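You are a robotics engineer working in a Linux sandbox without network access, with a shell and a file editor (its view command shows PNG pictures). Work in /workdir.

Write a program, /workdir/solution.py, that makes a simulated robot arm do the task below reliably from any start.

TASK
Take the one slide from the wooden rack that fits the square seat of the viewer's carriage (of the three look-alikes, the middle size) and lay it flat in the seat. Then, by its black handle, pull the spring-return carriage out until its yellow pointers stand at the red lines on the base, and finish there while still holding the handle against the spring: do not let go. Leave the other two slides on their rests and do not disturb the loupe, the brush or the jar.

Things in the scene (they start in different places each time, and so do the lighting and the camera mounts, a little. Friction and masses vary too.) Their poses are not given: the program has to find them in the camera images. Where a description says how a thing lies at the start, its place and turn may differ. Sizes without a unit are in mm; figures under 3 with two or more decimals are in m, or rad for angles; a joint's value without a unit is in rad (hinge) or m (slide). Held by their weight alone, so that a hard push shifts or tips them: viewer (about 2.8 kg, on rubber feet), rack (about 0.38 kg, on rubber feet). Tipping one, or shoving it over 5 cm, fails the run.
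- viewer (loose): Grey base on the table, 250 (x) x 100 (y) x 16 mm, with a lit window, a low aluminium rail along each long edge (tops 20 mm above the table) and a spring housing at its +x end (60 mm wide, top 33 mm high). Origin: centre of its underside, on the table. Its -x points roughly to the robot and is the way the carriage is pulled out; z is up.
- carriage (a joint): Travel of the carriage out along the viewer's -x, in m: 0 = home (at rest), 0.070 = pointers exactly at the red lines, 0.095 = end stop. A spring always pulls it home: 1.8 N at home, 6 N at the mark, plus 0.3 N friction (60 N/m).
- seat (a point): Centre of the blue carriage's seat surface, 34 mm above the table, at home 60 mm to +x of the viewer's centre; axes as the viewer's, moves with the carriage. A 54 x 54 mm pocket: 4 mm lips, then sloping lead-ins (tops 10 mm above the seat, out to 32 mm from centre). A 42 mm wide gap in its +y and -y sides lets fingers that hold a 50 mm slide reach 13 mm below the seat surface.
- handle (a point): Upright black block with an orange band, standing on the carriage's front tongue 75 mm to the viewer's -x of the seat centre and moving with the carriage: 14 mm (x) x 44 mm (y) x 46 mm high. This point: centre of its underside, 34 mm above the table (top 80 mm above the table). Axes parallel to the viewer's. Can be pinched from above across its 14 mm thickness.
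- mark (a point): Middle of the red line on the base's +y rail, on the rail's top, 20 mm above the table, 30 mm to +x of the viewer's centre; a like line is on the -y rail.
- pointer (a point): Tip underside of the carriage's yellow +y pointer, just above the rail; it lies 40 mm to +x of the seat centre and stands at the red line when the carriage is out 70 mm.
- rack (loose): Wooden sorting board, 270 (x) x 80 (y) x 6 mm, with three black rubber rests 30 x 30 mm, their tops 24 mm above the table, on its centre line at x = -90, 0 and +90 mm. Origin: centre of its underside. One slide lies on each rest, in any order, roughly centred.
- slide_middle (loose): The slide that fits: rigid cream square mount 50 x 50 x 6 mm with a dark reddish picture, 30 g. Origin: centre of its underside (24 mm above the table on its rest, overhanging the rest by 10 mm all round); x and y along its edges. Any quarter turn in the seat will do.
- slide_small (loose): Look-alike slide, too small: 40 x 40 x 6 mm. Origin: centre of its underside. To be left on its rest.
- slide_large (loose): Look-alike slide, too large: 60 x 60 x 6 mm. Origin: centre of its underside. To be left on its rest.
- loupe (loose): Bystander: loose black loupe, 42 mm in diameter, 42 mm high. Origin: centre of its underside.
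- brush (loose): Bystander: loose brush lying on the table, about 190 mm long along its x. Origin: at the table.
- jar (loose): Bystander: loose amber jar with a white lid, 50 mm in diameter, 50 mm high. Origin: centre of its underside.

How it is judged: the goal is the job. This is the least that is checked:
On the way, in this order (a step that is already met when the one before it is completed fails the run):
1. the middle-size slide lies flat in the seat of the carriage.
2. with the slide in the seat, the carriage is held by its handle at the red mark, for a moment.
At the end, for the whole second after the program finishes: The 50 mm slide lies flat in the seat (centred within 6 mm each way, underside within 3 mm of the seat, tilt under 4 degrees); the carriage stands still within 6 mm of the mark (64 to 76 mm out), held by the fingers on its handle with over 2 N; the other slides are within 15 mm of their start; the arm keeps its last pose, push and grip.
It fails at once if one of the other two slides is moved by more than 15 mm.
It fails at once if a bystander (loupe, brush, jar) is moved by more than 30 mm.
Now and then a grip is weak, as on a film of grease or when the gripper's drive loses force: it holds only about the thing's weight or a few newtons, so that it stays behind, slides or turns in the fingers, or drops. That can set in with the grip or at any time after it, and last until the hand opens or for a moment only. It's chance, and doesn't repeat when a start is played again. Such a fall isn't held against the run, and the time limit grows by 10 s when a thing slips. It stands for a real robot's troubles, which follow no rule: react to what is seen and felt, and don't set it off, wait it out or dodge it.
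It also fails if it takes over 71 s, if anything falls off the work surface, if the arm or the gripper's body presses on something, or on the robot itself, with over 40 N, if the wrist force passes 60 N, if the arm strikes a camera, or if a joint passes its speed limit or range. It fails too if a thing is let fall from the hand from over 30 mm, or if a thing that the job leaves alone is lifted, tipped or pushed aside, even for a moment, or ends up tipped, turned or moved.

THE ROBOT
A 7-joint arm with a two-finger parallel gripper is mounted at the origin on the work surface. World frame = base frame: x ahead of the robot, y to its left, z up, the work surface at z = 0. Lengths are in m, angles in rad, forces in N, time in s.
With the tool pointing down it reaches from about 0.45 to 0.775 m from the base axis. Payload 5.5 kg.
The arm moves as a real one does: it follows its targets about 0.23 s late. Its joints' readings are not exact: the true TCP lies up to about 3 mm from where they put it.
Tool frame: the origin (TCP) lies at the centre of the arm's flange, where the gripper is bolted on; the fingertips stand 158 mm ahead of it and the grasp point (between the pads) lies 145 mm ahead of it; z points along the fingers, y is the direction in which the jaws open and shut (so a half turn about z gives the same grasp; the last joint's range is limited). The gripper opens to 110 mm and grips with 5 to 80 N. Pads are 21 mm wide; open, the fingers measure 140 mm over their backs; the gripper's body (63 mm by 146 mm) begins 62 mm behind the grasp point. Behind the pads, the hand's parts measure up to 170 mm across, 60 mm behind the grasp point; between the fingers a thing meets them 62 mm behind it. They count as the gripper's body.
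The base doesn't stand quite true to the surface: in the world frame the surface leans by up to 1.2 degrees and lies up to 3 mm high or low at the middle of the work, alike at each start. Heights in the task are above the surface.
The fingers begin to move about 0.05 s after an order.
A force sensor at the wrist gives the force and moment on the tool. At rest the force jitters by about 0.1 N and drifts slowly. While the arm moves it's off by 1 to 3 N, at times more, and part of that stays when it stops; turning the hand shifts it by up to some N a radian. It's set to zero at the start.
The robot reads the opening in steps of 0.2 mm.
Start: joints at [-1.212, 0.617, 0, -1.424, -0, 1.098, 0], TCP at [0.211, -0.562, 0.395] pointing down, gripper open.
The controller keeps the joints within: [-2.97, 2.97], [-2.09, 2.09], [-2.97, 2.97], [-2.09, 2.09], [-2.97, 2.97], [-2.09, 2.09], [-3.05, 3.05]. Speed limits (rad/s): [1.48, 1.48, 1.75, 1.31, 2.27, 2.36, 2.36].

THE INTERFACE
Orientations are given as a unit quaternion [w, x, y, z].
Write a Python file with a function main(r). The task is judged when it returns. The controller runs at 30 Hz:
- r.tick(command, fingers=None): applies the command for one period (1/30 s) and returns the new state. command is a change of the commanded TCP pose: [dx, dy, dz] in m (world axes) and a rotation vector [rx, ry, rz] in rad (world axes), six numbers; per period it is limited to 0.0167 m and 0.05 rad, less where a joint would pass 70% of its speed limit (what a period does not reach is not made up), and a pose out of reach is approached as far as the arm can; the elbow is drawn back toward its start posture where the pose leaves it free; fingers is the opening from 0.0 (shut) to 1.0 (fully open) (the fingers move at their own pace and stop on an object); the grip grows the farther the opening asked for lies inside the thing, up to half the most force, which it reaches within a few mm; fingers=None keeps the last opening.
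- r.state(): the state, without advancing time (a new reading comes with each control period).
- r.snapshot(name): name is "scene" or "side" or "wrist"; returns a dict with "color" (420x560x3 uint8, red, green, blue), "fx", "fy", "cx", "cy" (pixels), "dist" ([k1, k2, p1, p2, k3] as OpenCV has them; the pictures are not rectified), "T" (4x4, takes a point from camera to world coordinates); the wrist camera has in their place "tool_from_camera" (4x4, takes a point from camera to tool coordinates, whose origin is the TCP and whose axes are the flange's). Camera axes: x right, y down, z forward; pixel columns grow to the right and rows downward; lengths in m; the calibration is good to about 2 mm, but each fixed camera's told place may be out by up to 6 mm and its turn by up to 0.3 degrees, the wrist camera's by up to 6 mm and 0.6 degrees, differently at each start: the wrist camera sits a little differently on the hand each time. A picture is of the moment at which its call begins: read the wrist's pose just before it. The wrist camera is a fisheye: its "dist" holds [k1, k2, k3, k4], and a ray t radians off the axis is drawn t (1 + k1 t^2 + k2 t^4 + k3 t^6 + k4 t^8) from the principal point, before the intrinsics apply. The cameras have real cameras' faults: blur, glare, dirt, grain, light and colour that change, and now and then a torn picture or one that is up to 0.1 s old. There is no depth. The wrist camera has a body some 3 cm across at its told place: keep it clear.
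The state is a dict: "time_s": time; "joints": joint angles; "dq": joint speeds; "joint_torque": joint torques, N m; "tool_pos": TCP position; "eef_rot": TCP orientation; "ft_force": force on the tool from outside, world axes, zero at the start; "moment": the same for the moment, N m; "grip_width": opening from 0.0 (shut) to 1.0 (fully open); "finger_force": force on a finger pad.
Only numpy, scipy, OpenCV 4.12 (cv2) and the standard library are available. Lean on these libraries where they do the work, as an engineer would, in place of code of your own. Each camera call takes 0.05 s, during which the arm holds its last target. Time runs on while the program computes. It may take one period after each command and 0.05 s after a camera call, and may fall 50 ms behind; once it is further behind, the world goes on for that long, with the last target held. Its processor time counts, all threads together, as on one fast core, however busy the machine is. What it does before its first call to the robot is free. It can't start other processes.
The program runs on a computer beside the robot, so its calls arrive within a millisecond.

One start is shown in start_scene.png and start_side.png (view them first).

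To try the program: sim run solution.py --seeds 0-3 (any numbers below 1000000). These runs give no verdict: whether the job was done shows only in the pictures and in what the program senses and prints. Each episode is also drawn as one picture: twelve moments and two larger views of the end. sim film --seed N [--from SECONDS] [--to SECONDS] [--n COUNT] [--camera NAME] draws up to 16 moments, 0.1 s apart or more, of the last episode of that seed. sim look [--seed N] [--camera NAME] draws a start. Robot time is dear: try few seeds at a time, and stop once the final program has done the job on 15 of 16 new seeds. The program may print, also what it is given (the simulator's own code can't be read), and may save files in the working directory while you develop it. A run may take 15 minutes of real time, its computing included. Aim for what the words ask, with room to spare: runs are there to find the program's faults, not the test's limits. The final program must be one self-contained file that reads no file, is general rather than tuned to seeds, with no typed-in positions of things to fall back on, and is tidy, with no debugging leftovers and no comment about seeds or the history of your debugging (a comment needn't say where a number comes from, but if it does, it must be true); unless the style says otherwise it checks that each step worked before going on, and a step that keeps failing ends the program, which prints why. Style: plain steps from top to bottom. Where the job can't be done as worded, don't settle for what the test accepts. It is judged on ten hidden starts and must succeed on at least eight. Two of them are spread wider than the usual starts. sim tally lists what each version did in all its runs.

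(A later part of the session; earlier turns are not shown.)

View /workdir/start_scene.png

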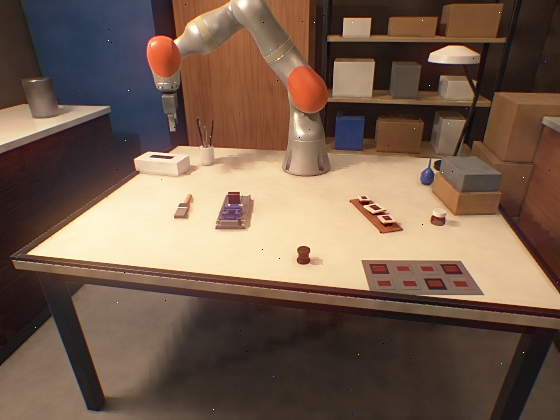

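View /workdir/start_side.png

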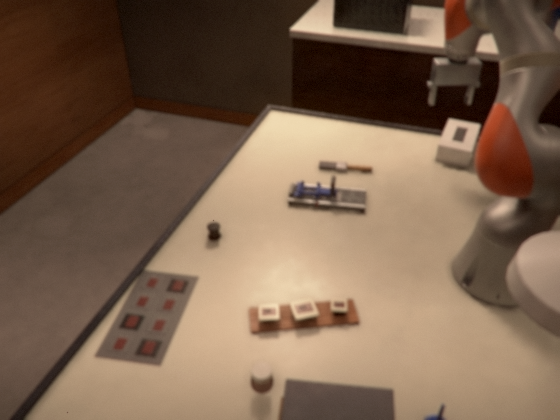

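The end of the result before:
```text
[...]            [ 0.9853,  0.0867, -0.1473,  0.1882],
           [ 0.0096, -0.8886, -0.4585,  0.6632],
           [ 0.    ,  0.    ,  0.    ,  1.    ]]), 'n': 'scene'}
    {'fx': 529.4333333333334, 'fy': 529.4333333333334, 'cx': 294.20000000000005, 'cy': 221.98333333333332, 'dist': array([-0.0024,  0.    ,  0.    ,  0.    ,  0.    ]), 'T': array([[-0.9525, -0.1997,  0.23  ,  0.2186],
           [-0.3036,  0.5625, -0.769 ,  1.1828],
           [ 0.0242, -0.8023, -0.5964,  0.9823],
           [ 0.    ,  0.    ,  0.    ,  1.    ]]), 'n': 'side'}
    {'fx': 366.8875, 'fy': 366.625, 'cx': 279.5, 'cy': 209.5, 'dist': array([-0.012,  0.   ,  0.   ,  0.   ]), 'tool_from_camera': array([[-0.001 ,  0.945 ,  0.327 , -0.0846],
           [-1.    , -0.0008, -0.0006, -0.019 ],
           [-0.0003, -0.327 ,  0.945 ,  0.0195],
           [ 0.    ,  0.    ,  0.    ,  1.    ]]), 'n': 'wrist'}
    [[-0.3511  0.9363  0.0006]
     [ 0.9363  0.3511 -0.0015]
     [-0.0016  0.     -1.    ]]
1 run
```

```bash
cd /workdir; for s in 6 7 8 9 10 11 12 13 14 15 16 17; do sim look --seed $s >/dev/null; done; cat > t.py <<'E'
import cv2,numpy as np,pickle
L=pickle.load(open('d/ex1.pkl','rb')); c=L[0]
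K=np.array([[c['fx'],0,c['cx']],[0,c['fy'],c['cy']],[0,0,1]]); Ti=np.linalg.inv(c['T'])
xs=np.arange(0.2,1.0,0.003); ys=np.arange(-0.6,0.7,0.003)
X,Y=np.meshgrid(xs,ys,indexing='ij'); P=np.stack([X,Y,0*X+0.01],-1).reshape(-1,3)
uv=cv2.projectPoints(P,cv2.Rodrigues(Ti[:3,:3])[0],Ti[:3,3],K,c['dist'])[0].reshape(*X.shape,2).astype('f')
o=[]
for i in [1,2,3,4,5,6]+list(range(8,18)):
    im=cv2.remap(cv2.imread(f'pics/look_{i}.png'),uv,None,1)
    for x in (0.45,0.775): cv2.circle(im,(200,-67),int(x/0.003),(0,255,0),1)
    o.append(im)
cv2.imwrite('m.png',np.vstack([np.hstack(o[i:i+4]) for i in range(0,16,4)]))
E
python3 t.py
```

View /workdir/m.png

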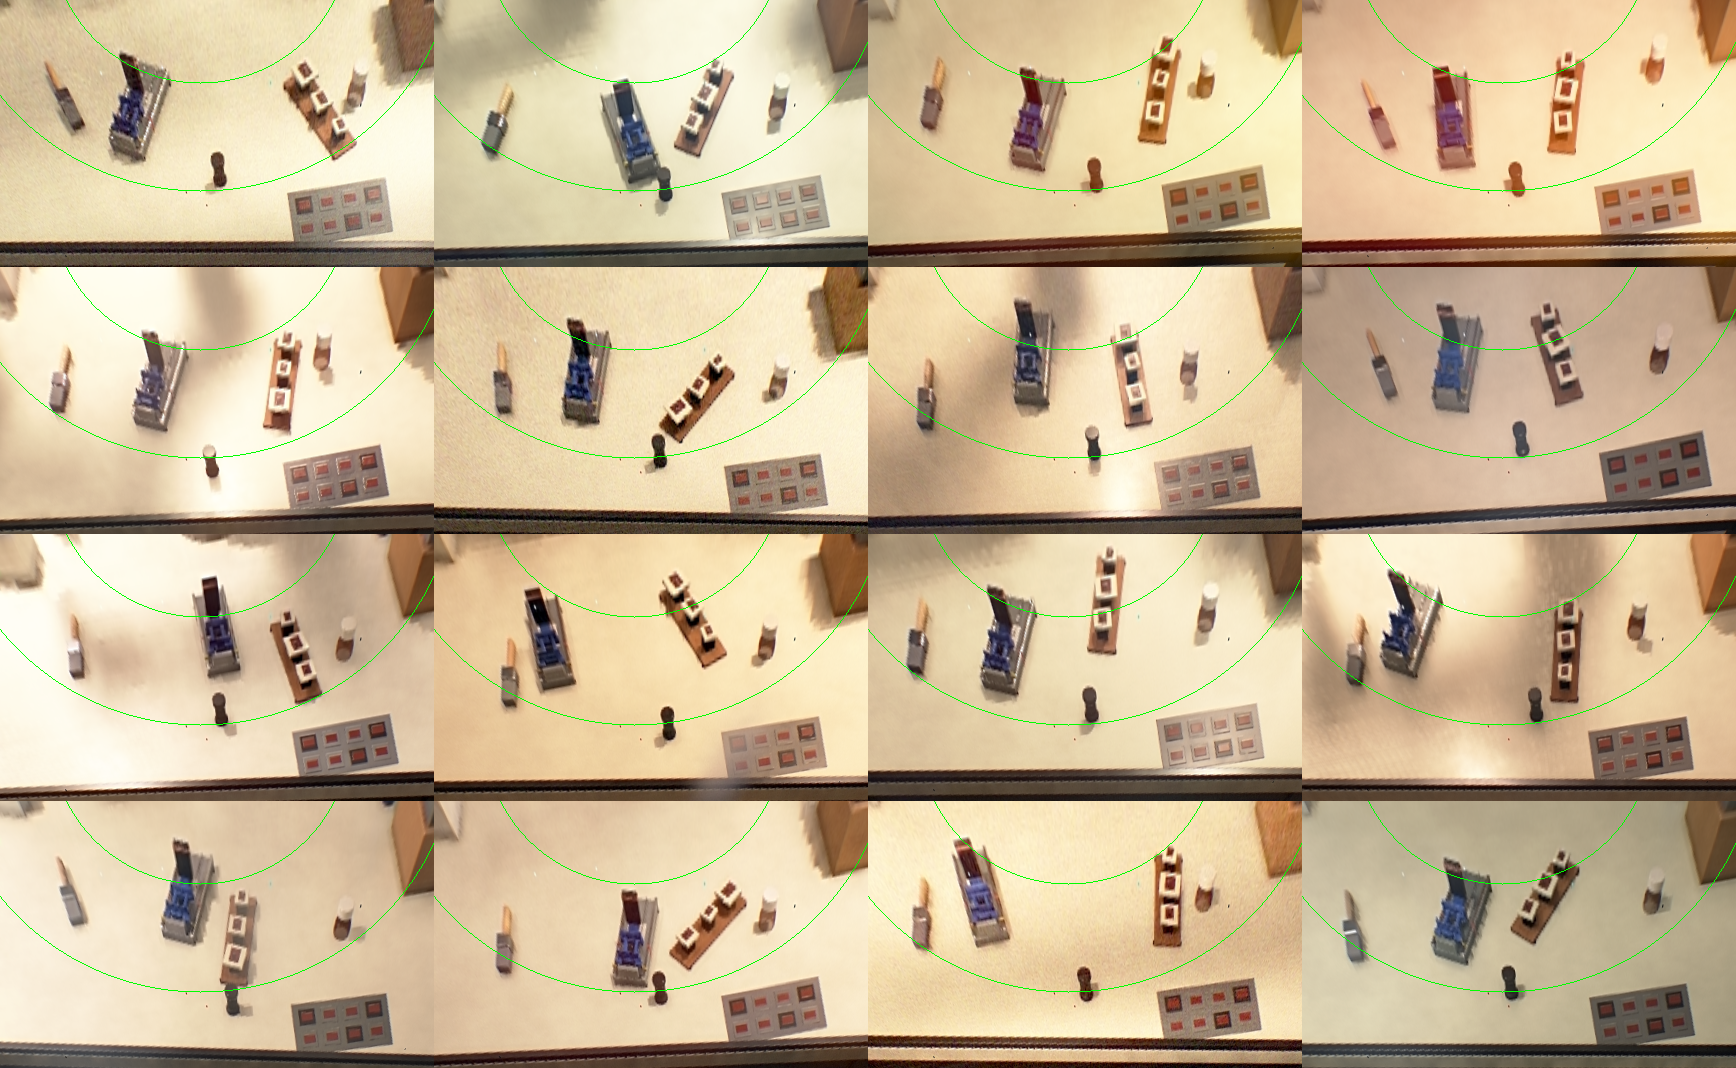

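```bash
cd /workdir; cat > ex2.py <<'E'
import numpy as np, pickle, time, os
from scipy.spatial.transform import Rotation as Ro
np.set_printoptions(precision=4,suppress=True,linewidth=200)
def rot(s): return Ro.from_quat(np.roll(s['eef_rot'],-1))
def down(y): return Ro.from_euler('z',y)*Ro.from_matrix(np.diag([-1.,1,-1]))
def main(r):
    s=r.state(); log=[]; tr=[]
    C=[s['tool_pos'].copy(),rot(s)]
    def snap(n):
        s=r.state(); d=r.snapshot(n); d['s']=s; d['n']=n; log.append(d); return d
    def go(p,y,f=None):
        p=np.array(p); R=down(np.radians(y)); dp=p-C[0]; dr=(R*C[1].inv()).as_rotvec()
        n=int(30*max(np.linalg.norm(dp)/0.25,np.linalg.norm(dr)/0.8,0.4)); u=np.linspace(0,1,n+1); u=np.diff(u*u*(3-2*u))
        for k in u: s=r.tick(np.r_[dp*k,dr*k],f); tr.append(s)
        C[:]=p,R
        e=[]
        for i in range(24):
            s=r.tick(np.zeros(6)); tr.append(s); e.append(np.linalg.norm(s['tool_pos']-p)*1000)
        print(round(s['time_s'],1),(s['tool_pos']-p)*1000,np.degrees((rot(s)*R.inv()).as_rotvec()),s['ft_force'],s['joints'],np.round(e[::3],1))
        snap('wrist')
    snap('scene');snap('side')
    go([.6,-.2,.52],0);go([.6,.2,.52],0)
    go([.53,.36,.33],35);go([.53,.36,.24],35)
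    go([.61,-.207,.33],-20,0.6);go([.61,-.207,.25],-20);go([.54,-.18,.30],70,0.4);go([.54,-.18,.30],-110,0)
    pickle.dump((log,tr),open('d/ex2.pkl','wb'))
E
sim run ex2.py --seeds 0; python3 -c "
import cv2,numpy as np,pickle
L,_=pickle.load(open('d/ex2.pkl','rb'));im=[d['color'][...,::-1] for d in L[1:]]
cv2.imwrite('m.png',np.vstack([np.hstack(im[i:i+3]) for i in (0,3,6)]))"
```

View /workdir/m.png

```text
seed 0: ran (21.9 s)
  peaks (forces smoothed over 0.04 s; joint_speed as a share of its limit): {'wrist_N': 2.66, 'joint_speed': 0.45}
  printed:
    3.1 [-0.0232 -0.0214 -0.0238] [ 0.0006  0.0024 -0.0043] [-1.458  -0.5838 -0.0881] [-0.439   0.6067  0.2065 -1.1234 -0.1185  1.4226 -0.2509] [16.8  8.1  3.7  1.7  0.7  0.3  0.1  0.1]
    5.5 [ 0.001  -0.0427 -0.007 ] [-0.0001  0.001   0.0004] [-1.6882 -0.758   0.1254] [ 0.2433  0.6029  0.1378 -1.1233 -0.0789  1.4203  0.3689] [21.5 10.4  4.8  2.1  0.9  0.4  0.2  0.1]
    7.4 [ 0.0159 -0.0378  0.0371] [-0.0013  0.0019 -0.0087] [-1.706  -1.0553 -0.1196] [ 0.5024  0.786   0.1562 -1.3202 -0.1276  1.0451  0.0668] [31.2 15.2  7.   3.1  1.4  0.6  0.3  0.1]
    8.6 [-0.0042  0.003   0.0788] [-0.0008  0.0019  0.0002] [-1.847  -1.6529  0.2355] [ 0.5423  0.9086  0.0894 -1.3483 -0.0908  0.8887  0.0438] [37.9 19.1  8.9  4.   1.8  0.8  0.3  0.1]
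    11.8 [-0.0052  0.0324 -0.015 ] [-0.0001  0.0004  0.0033] [-1.2188 -0.1997 -0.1892] [-0.2651  0.7905 -0.1036 -1.3066  0.0849  1.0487 -0.0315] [15.9  7.7  3.5  1.6  0.7  0.3  0.1  0.1]
    13.0 [-0.0021 -0.0019  0.0716] [ 0.0002  0.0013 -0.0001] [-0.7013 -0.0449  0.1313] [-0.291   0.8989 -0.0599 -1.334   0.0594  0.9104 -0.0157] [33.7 17.1  7.9  3.6  1.6  0.7  0.3  0.1]
    15.8 [-0.      0.0034 -0.0209] [ 0.0005  0.0026 -0.007 ] [-1.3292 -2.1154 -0.1875] [-0.4622  0.692   0.2006 -1.5947 -0.1669  0.8717 -1.4205] [3.4 1.7 0.8 0.3 0.2 0.1 0.  0. ]
    20.6 [-0.0125 -0.0028 -0.0287] [0.0023 0.0049 0.0031] [ 0.7045 -0.2848  0.0072] [-0.1241  0.7011 -0.2833 -1.5947  0.2362  0.8797  1.4245] [0. 0. 0. 0. 0. 0. 0. 0.]
seed 0 drawn, picture: /workdir/pics/film_2_0.png
1 run
```

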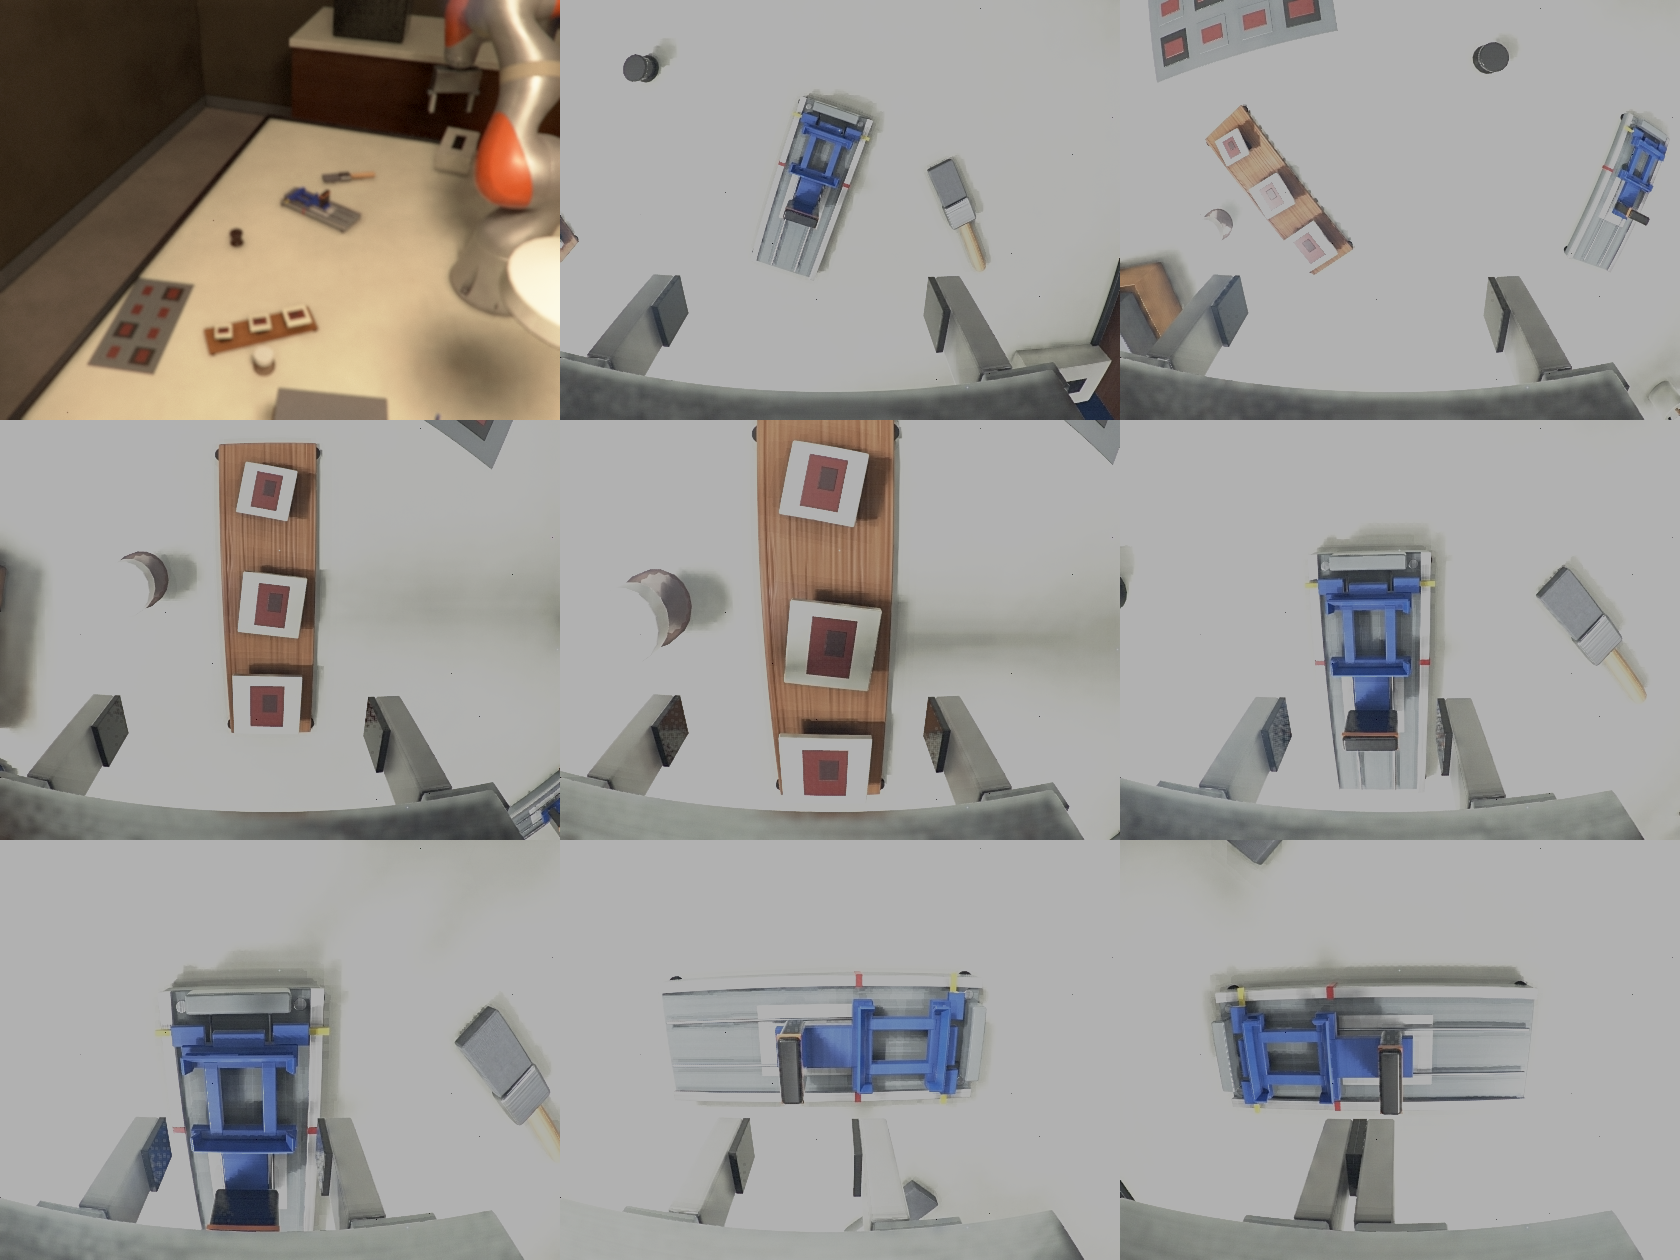

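```bash
cd /workdir; python3 -c "
import cv2,numpy as np,pickle
L,_=pickle.load(open('d/ex2.pkl','rb'));im=[d['color'][...,::-1] for d in L[1:]]
f=lambda a,k:cv2.resize(a,None,fx=k,fy=k,interpolation=cv2.INTER_CUBIC)
cv2.imwrite('m.png',np.hstack([f(im[6][120:420,130:360],4),f(im[5][110:410,160:350],4)]))
cv2.imwrite('m2.png',np.vstack([f(im[7][115:285,80:450],4),f(im[8][115:285,70:440],4)]))"
```

View /workdir/m.png

View /workdir/m2.png

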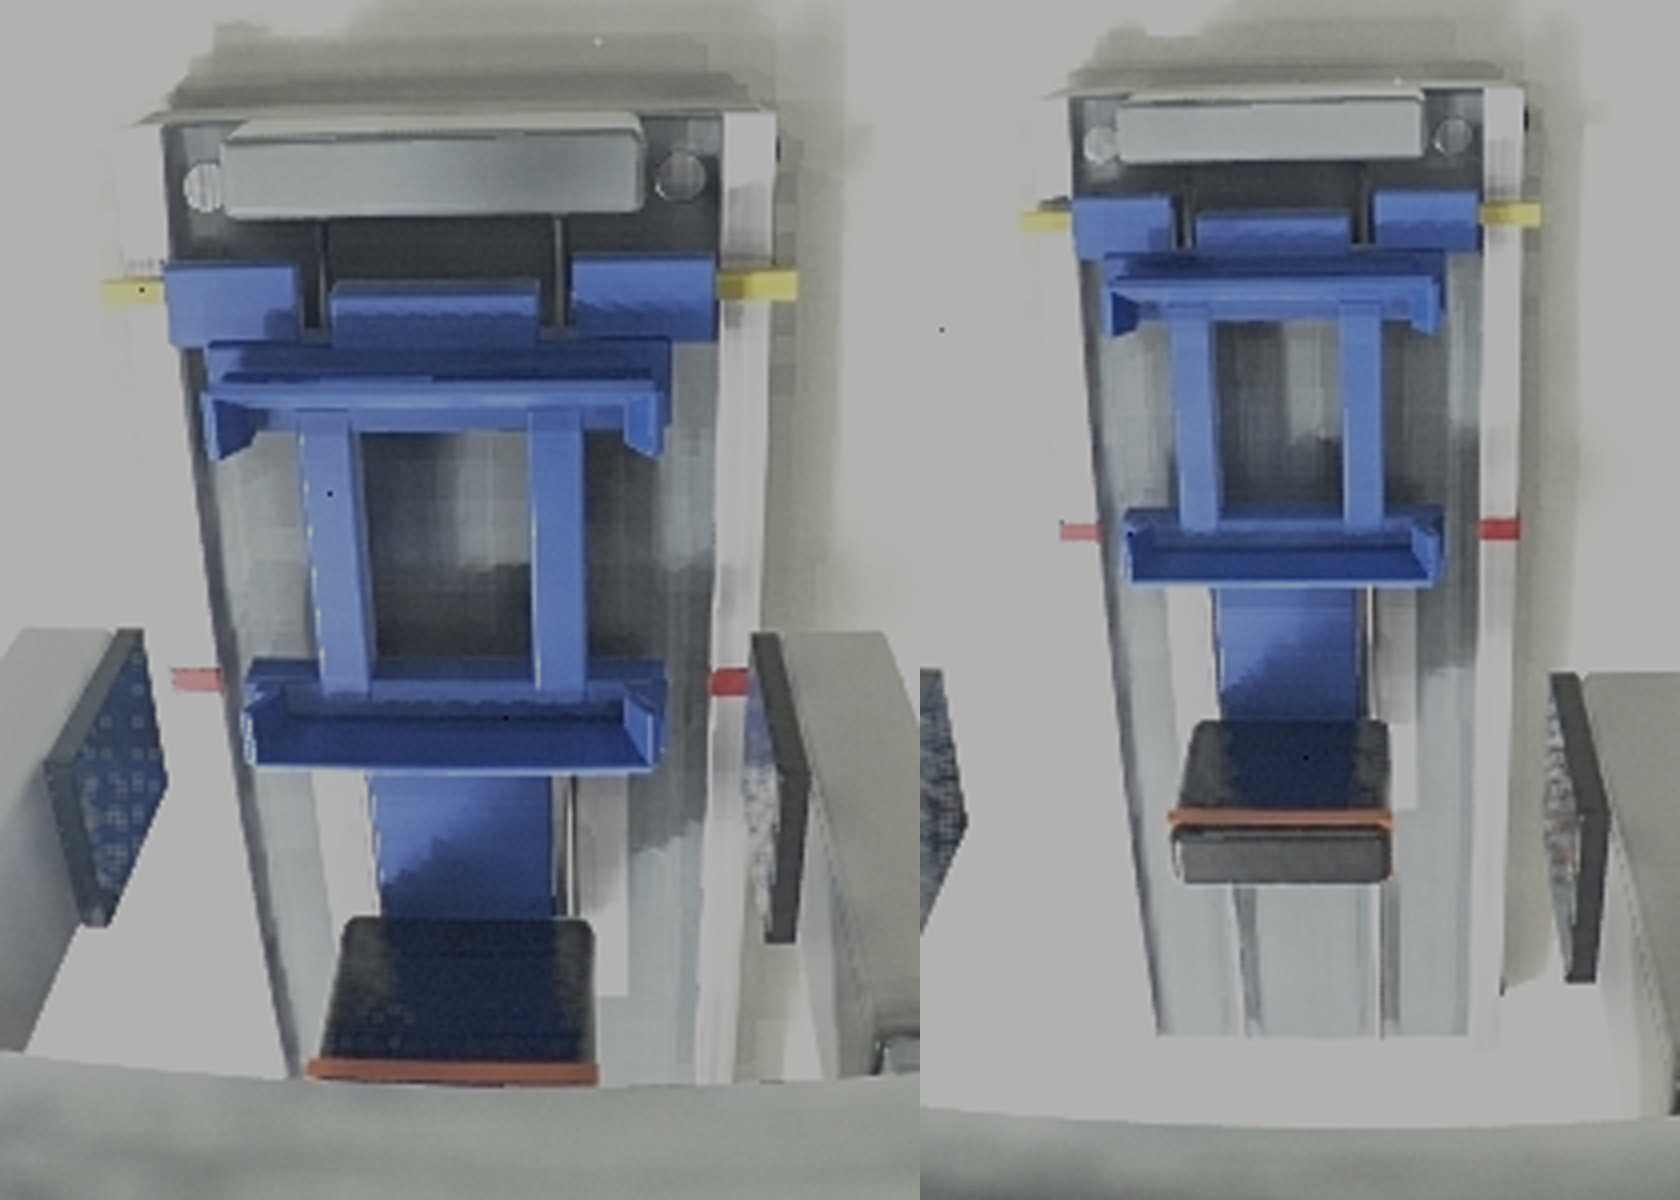

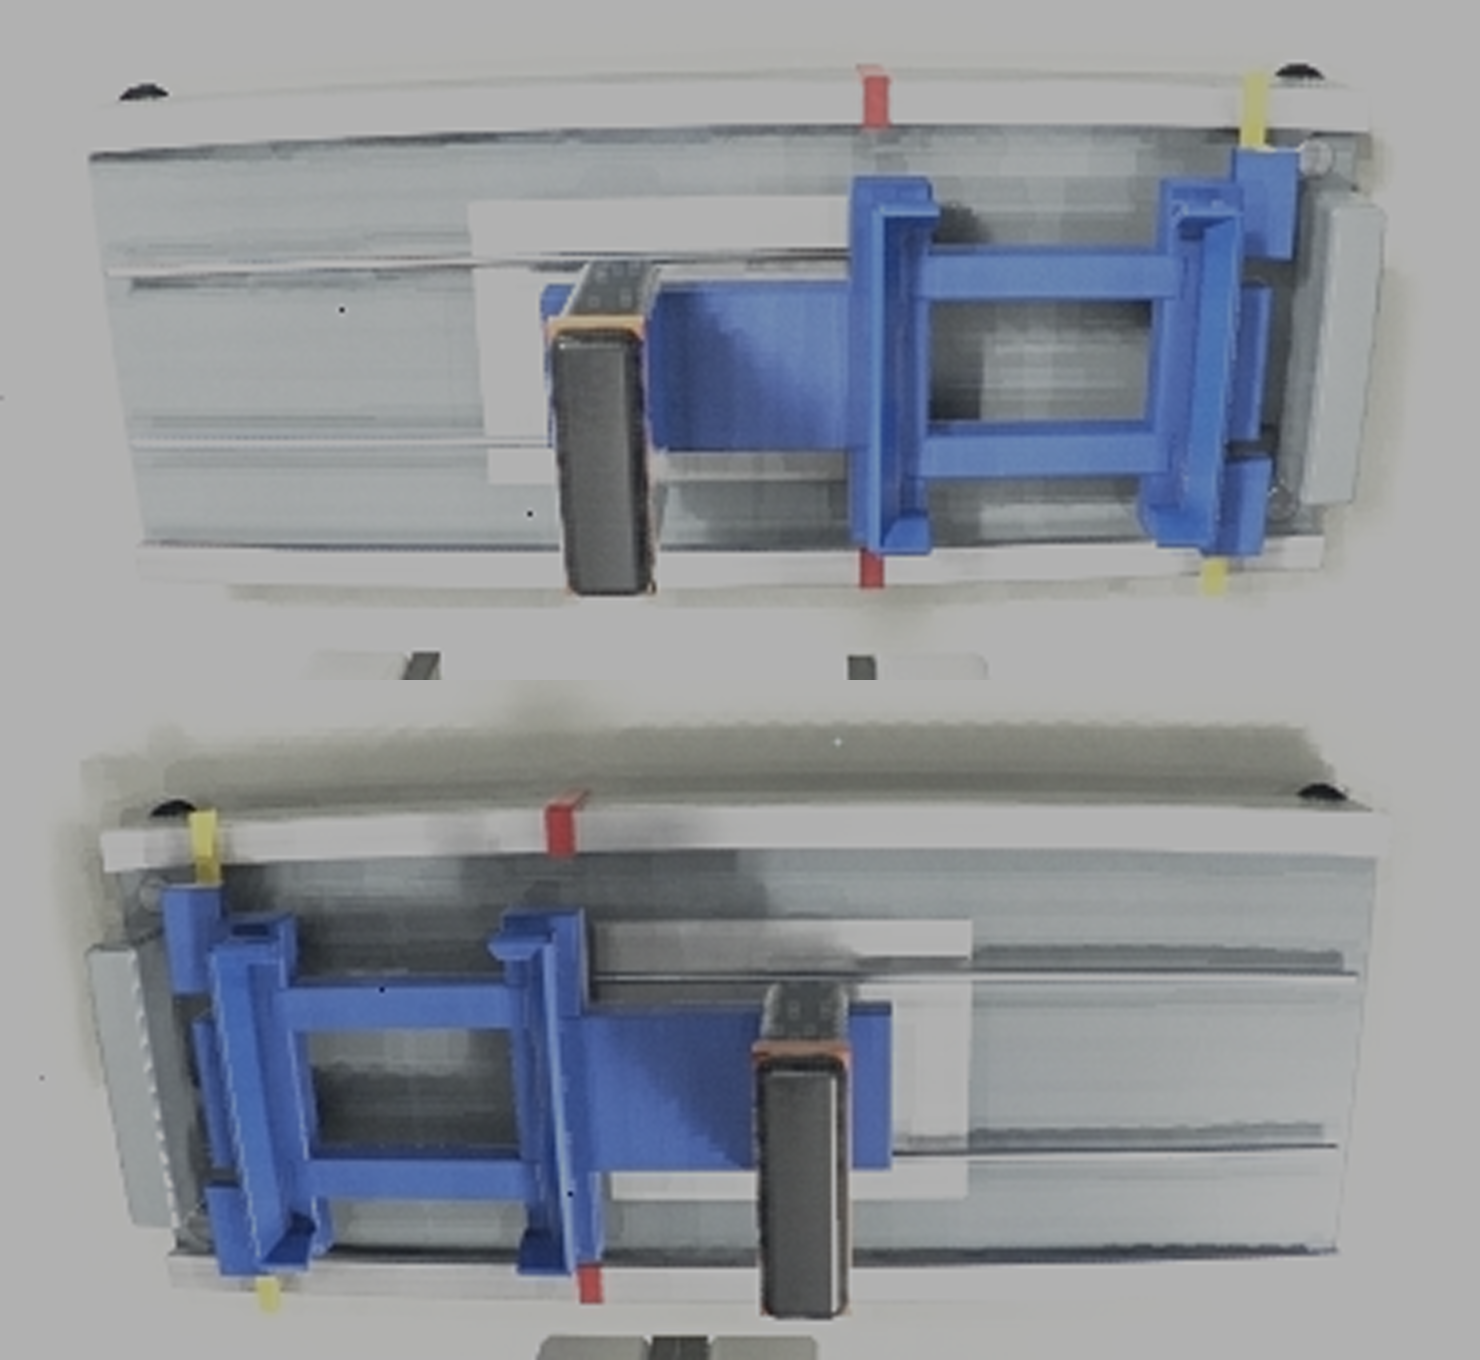

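```bash
cd /workdir; for s in 1 2 3 4 5 6 7 8 9 10 11 12; do sim look --seed $s --camera wrist; done | awk '{print $2}' > wl.txt; python3 -c "
import cv2,numpy as np
im=[cv2.imread(l.strip()) for l in open('wl.txt')]
cv2.imwrite('m.png',cv2.resize(np.vstack([np.hstack(im[i:i+4]) for i in (0,4,8)]),None,fx=.8,fy=.8,interpolation=cv2.INTER_AREA))"
cat > ba.py <<'E'
import cv2,numpy as np,pickle
from scipy.spatial.transform import Rotation as Ro
from scipy.optimize import least_squares
np.set_printoptions(precision=2,suppress=True,linewidth=200)
L,_=pickle.load(open('d/ex2.pkl','rb'));L=L[2:]
def H(r,t):
    T=np.eye(4);T[:3,:3]=Ro.from_rotvec(r).as_matrix();T[:3,3]=t;return T
def tool(d):
    s=d['s'];return H(Ro.from_quat(np.roll(s['eef_rot'],-1)).as_rotvec(),s['tool_pos'])
def proj(d,T,P):
    P=P@T[:3,:3].T+T[:3,3];r=np.hypot(P[:,0],P[:,1]);t=np.arctan2(r,P[:,2]);k=t*(1+d['dist'][0]*t*t)/r
    return np.c_[d['fx']*k*P[:,0]+d['cx'],d['fy']*k*P[:,1]+d['cy']]
g=lambda x,y,ox,oy:((x+.5)/4-.5+ox,(y+.5)/4-.5+oy)
# +y mark, -y mark, +y ptr, -y ptr (hand picked)
obs={5:[g(196,680,130,120),None,g(132,292,130,120),g(758,285,130,120)],
4:[g(1080-920,531,160,110),g(1499-920,529,160,110),g(1046-920,220,160,110),g(1511-920,213,160,110)],
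6:[g(876,102,80,115),g(872,568,80,115),g(1255,112,80,115),None],
7:[g(591,1283-680,70,115),g(561,831-680,70,115),None,g(205,848-680,70,115)]}
def res(p):
    C=H(p[:3],p[3:6]);V=H(p[6:9],p[9:12]);o=[]
    M=np.array([[.03,p[12],.02],[.03,-p[12],.02],[.1,p[13],p[14]],[.1,-p[13],p[14]]])
    for i,ob in obs.items():
        d=L[i];uv=proj(d,np.linalg.inv(tool(d)@C@d['tool_from_camera'])@V,M)
        o+=[a-b for a,b in zip(uv,ob) if b is not None]
    return np.r_[np.ravel(o),p[:3]/.01*.5,p[3:6]/.004*.5,p[6:8]/.02*.5]
if __name__=='__main__':
    s=least_squares(res,[0]*8+[-.35,.55,-.19,0,.046,.046,.022],x_scale=.01);print(s.x*1000,s.fun)
    p=s.x;C=H(p[:3],p[3:6]);V=H(p[6:9],p[9:12])
    rows=[]
    for z in (.034,):
      for i in (4,5,6,7):
        d=L[i];X,Y=np.meshgrid(np.arange(-.04,.13,.0002),np.arange(.055,-.055,-.0002))
        uv=proj(d,np.linalg.inv(tool(d)@C@d['tool_from_camera'])@V,np.c_[X.ravel(),Y.ravel(),X.ravel()*0+z]).reshape(*X.shape,2).astype('f')
        im=cv2.remap(d['color'][...,::-1],uv,None,cv2.INTER_CUBIC)
        for x in range(0,850,50):
            for y in range(25,550,50): cv2.circle(im,(x,y),1,(0,255,0),-1)
        cv2.drawMarker(im,(500,275),(0,0,255));rows.append(im)
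    cv2.imwrite('m2.png',np.vstack([np.hstack(rows[:2]),np.hstack(rows[2:])]))
    pickle.dump((C,V),open('d/ba.pkl','wb'))
E
python3 ba.py
```

View /workdir/m.png

View /workdir/m2.png

```text
[   9.82   -1.92   -2.99   -3.25    3.7    -0.01    6.06    7.28 -339.48  543.44 -176.98   -0.88   46.12   47.07   24.01] [-0.17 -0.42  0.68  0.38 -0.73  0.09  0.07 -0.05  0.05 -0.23  0.38  0.65 -0.06  0.61  0.18  0.45 -0.06 -0.    0.49 -1.06 -0.1   0.4  -0.12  0.04 -0.55 -0.94  0.49 -0.1  -0.15 -0.41  0.46 -0.    0.15
  0.18]
```

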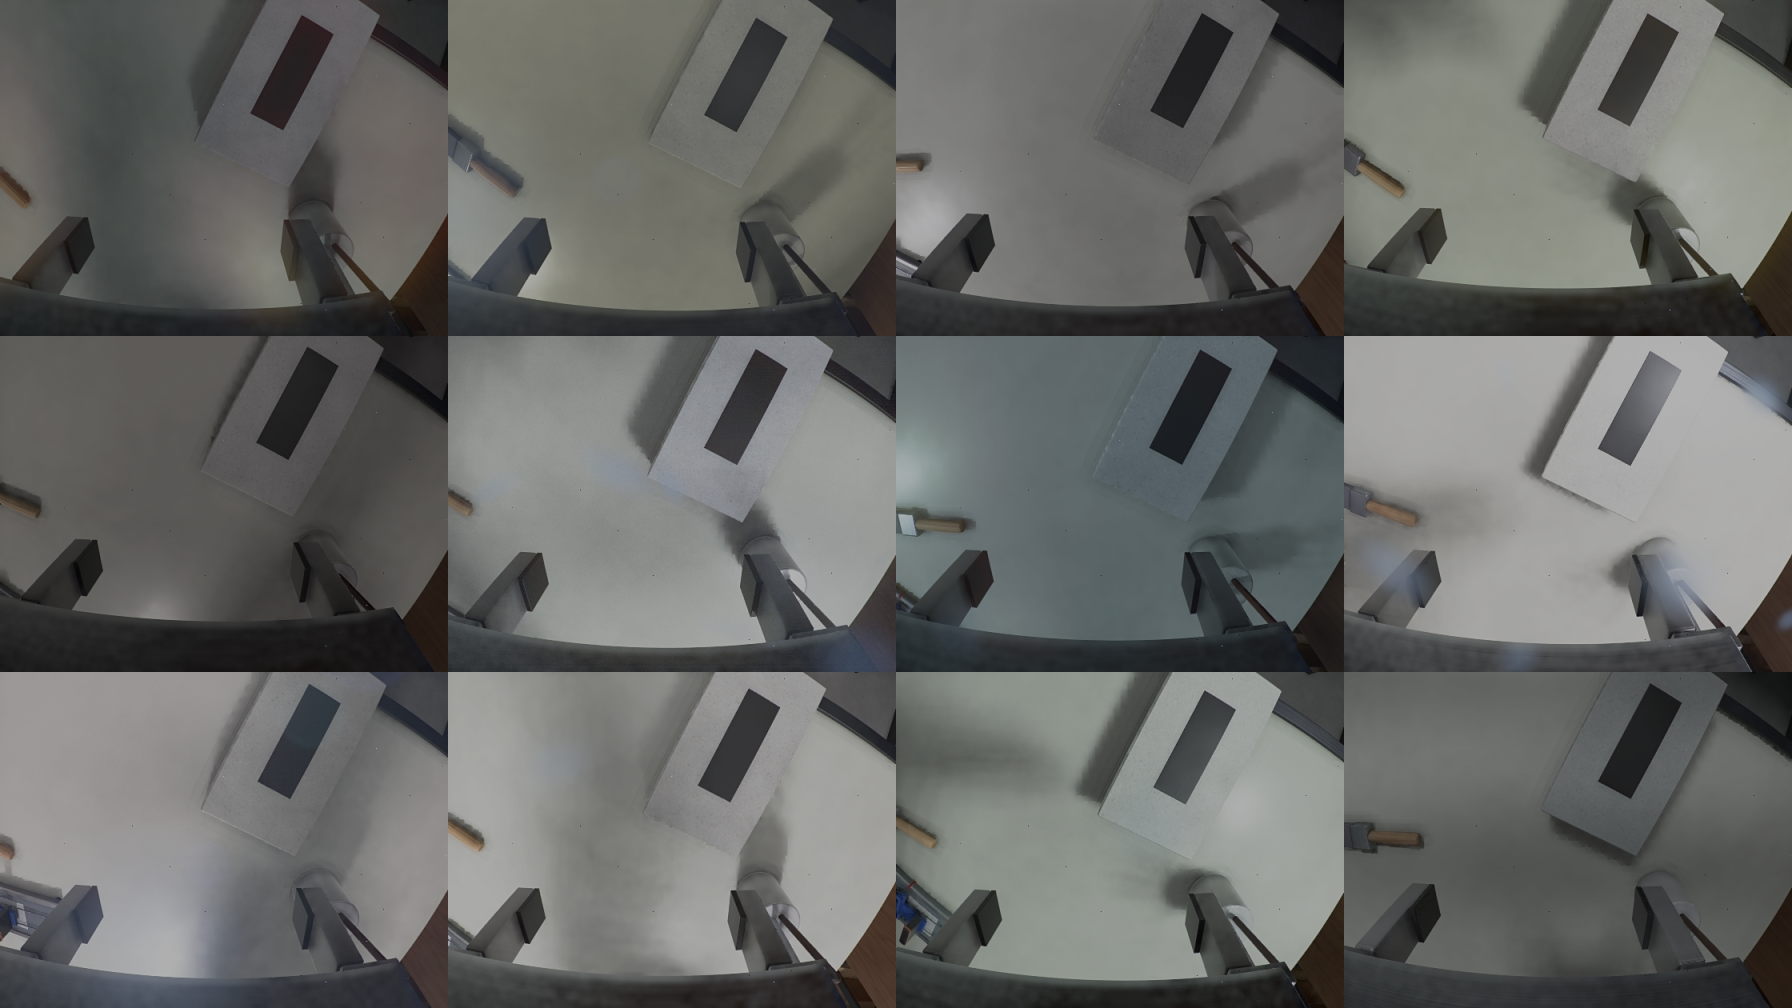

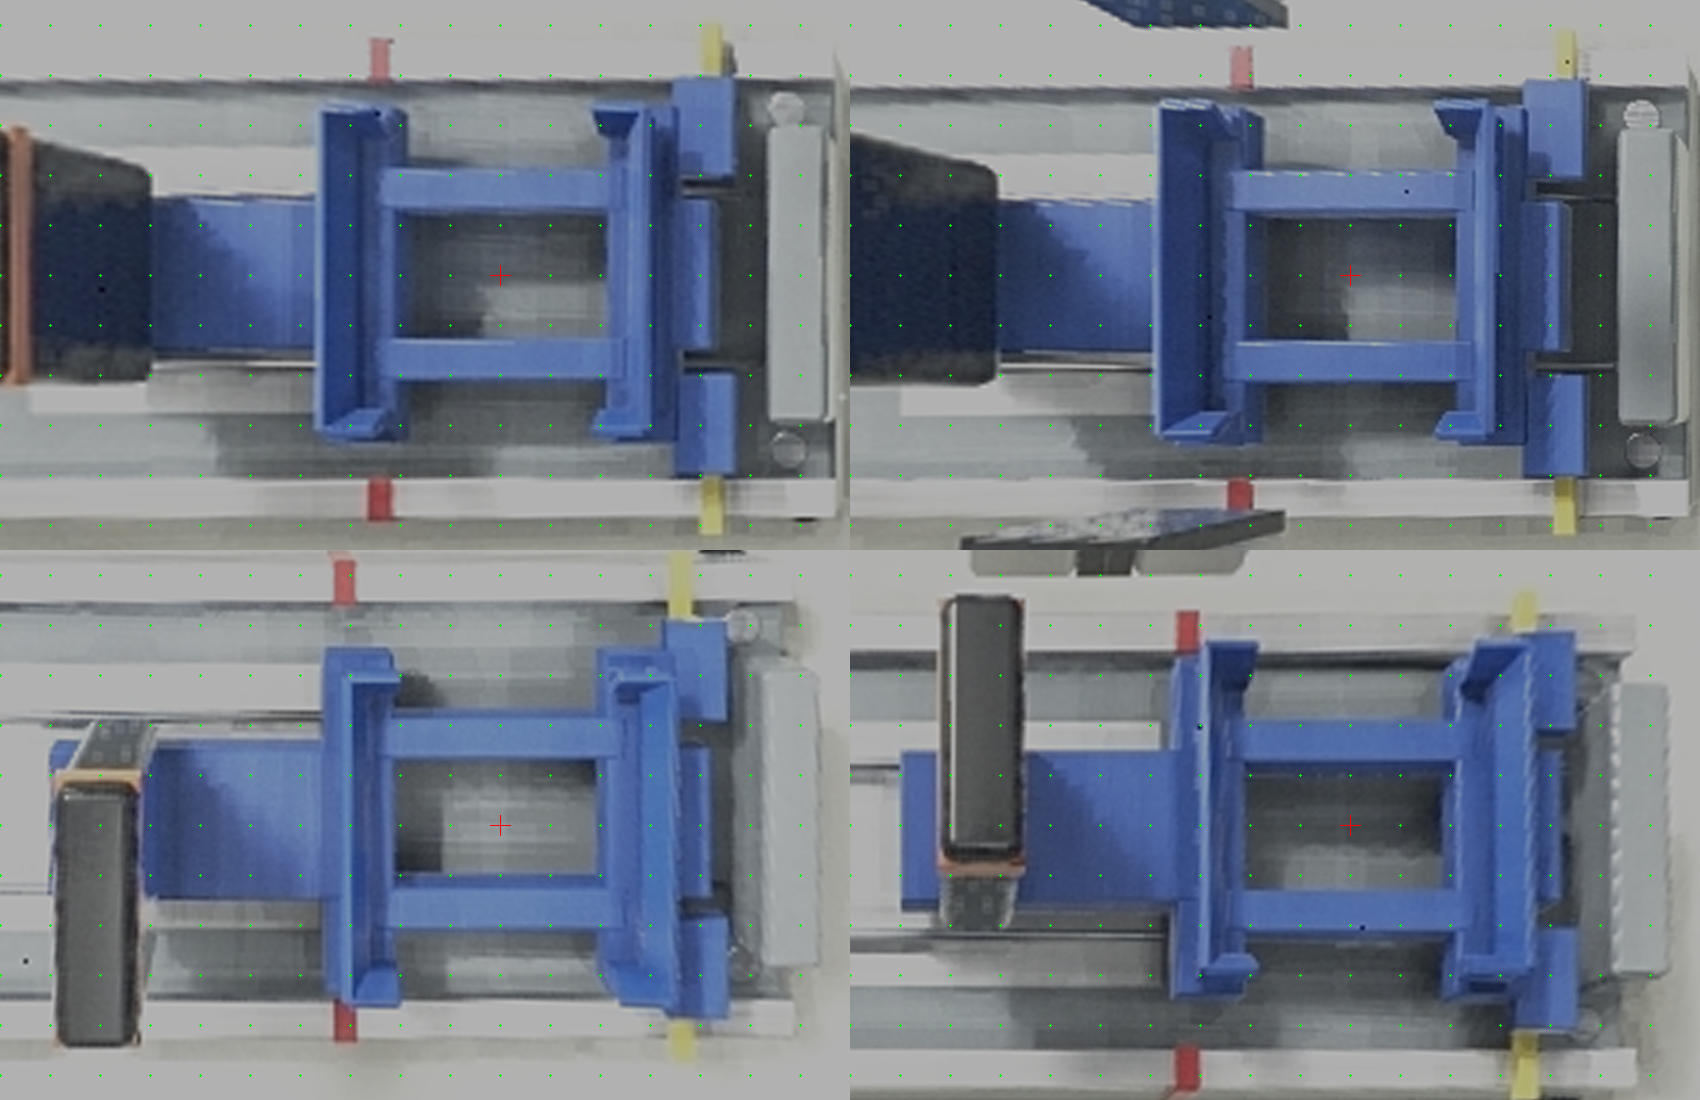

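```bash
cd /workdir; cat > t.py <<'E'
from ba import *
C,V=pickle.load(open('d/ba.pkl','rb'))
rows=[]
for i in (2,3):
    d=L[i];X,Y=np.meshgrid(np.arange(-.15,.15,.0002),np.arange(.045,-.045,-.0002))
    W=H([0,0,np.radians(35)],[.555,.385,0])
    uv=proj(d,np.linalg.inv(tool(d)@C@d['tool_from_camera'])@W,np.c_[X.ravel(),Y.ravel(),X.ravel()*0+.033]).reshape(*X.shape,2).astype('f')
    im=cv2.remap(d['color'][...,::-1],uv,None,cv2.INTER_CUBIC)
    for x in range(0,1500,50):
        for y in range(25,450,50): cv2.circle(im,(x,y),1,(0,255,0),-1)
    rows.append(im)
cv2.imwrite('m2.png',np.vstack(rows))
rows=[]
for i in (0,6):
    d=L[i];w=d['s']['grip_width']*.1105/2;print(w)
    im=cv2.resize(d['color'][...,::-1],None,fx=4,fy=4,interpolation=cv2.INTER_CUBIC)
    for s in(1,-1):
        P=np.array([[x,s*y,z] for x in(-.0105,.0105) for y in (w,w+.003,w+.015) for z in (.132,.158)])
        for u in proj(d,np.linalg.inv(C@d['tool_from_camera']),P): cv2.circle(im,tuple(np.round((u+.5)*4-.5).astype(int)),2,(0,0,255),-1)
    rows.append(im[1040:1600,240:1900])
cv2.imwrite('m.png',np.vstack(rows))
E
python3 t.py
```

View /workdir/m.png

View /workdir/m2.png

```text
0.0552
0.02208
```

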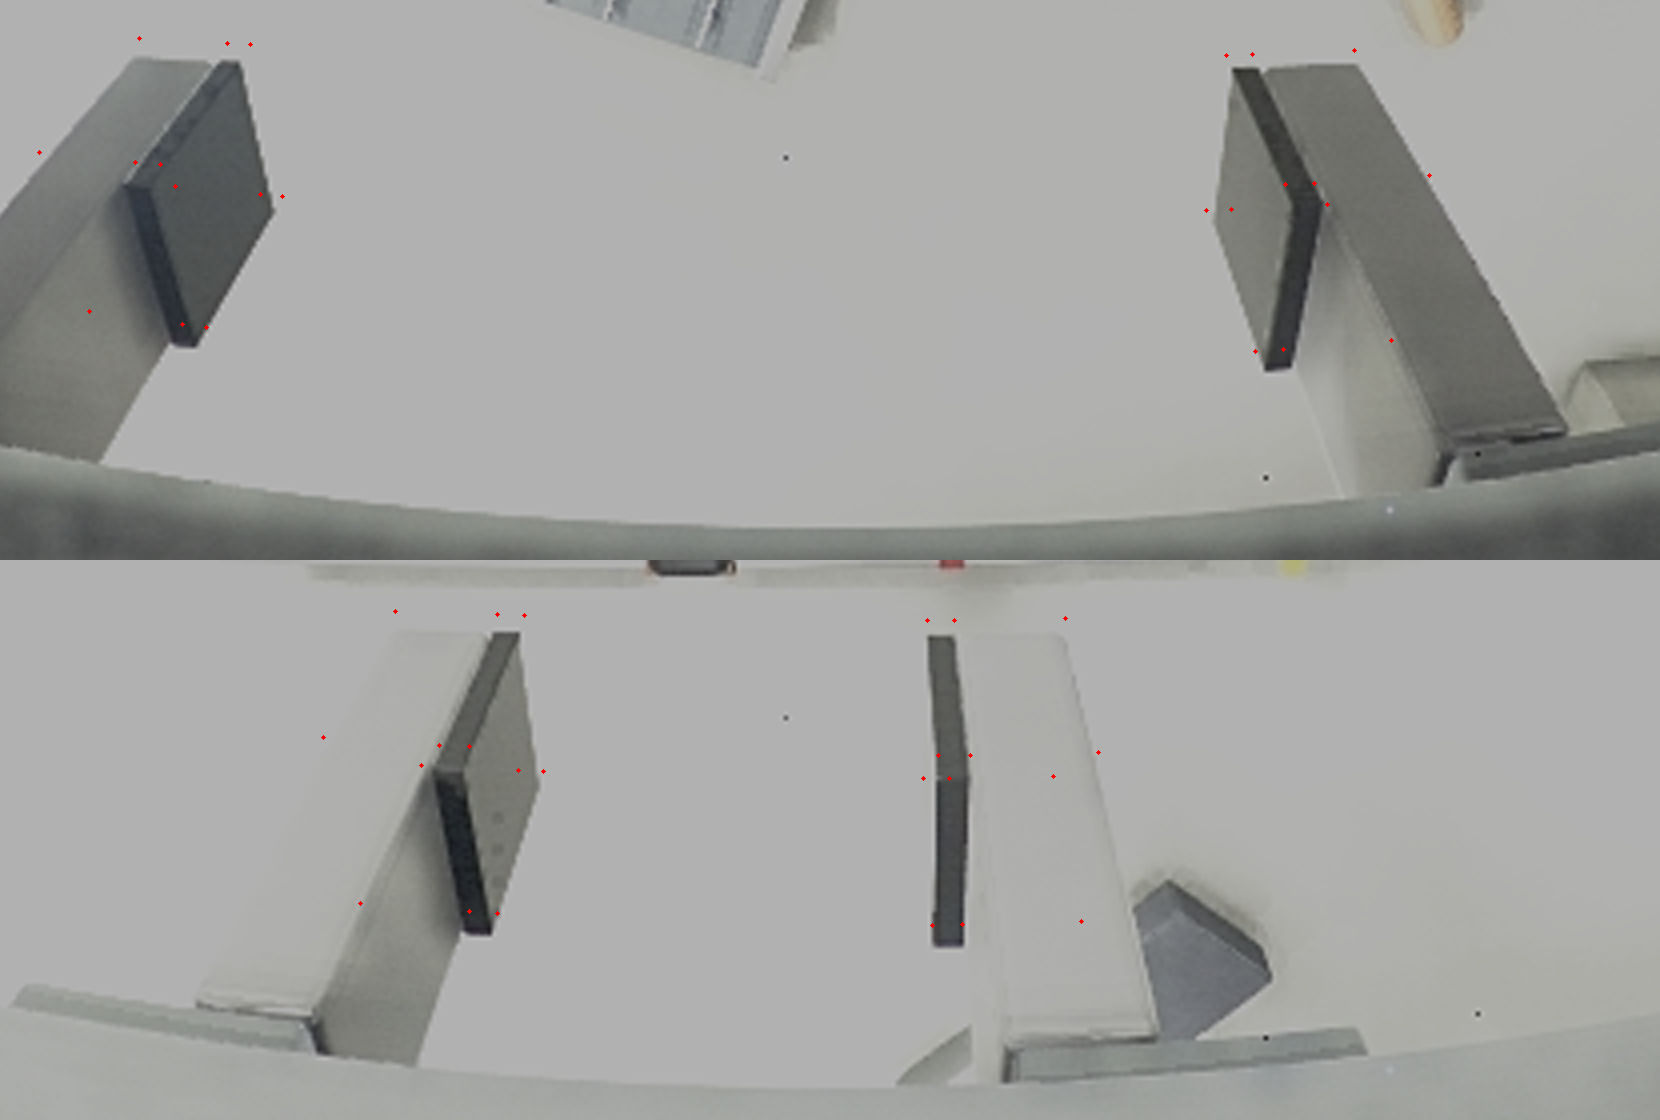

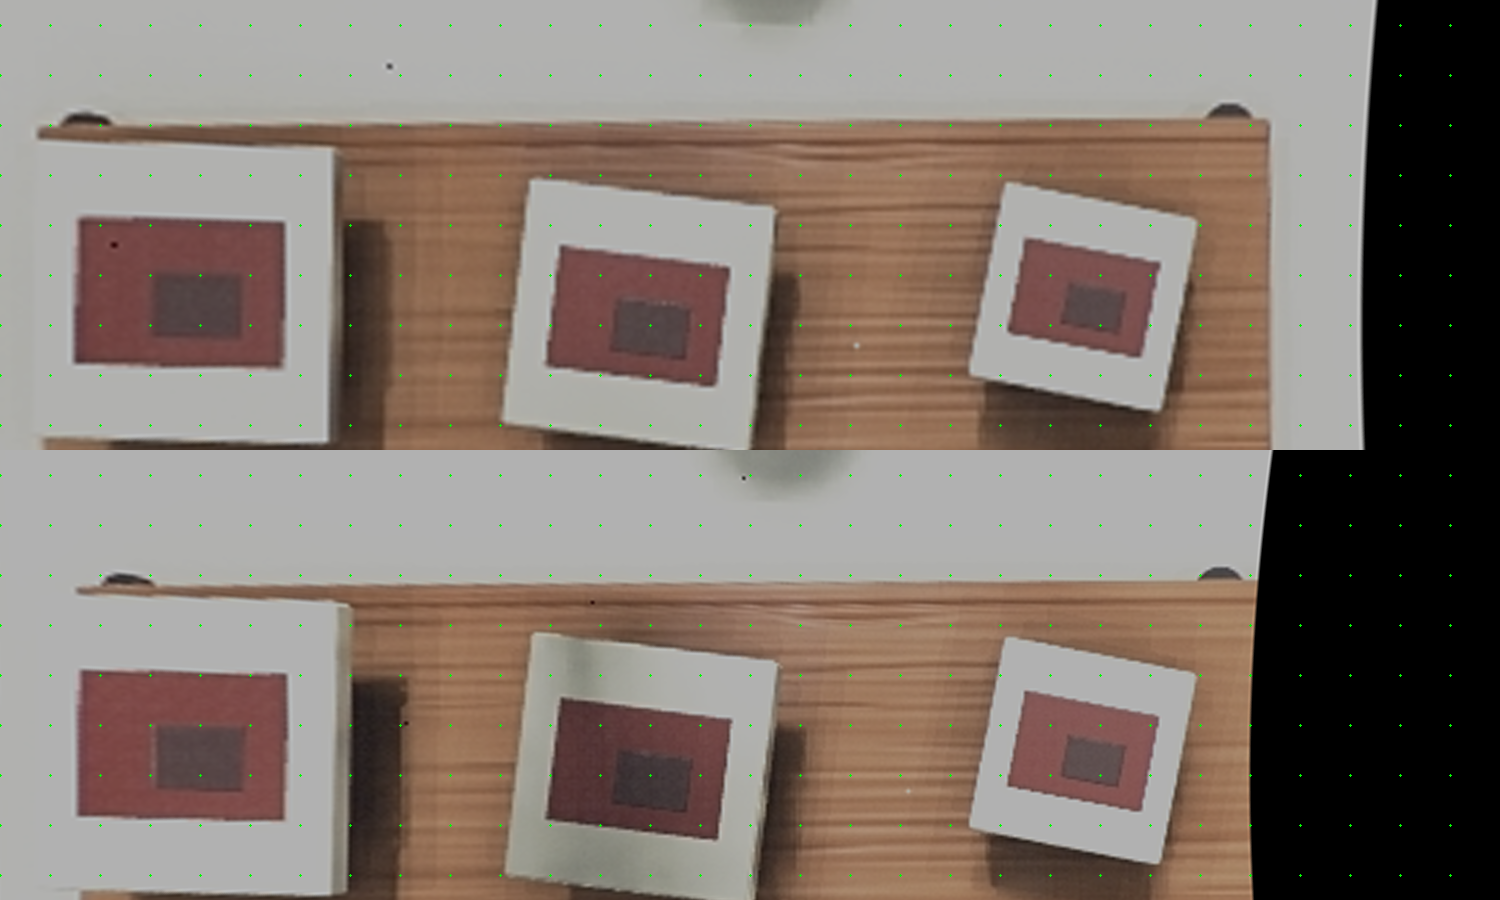

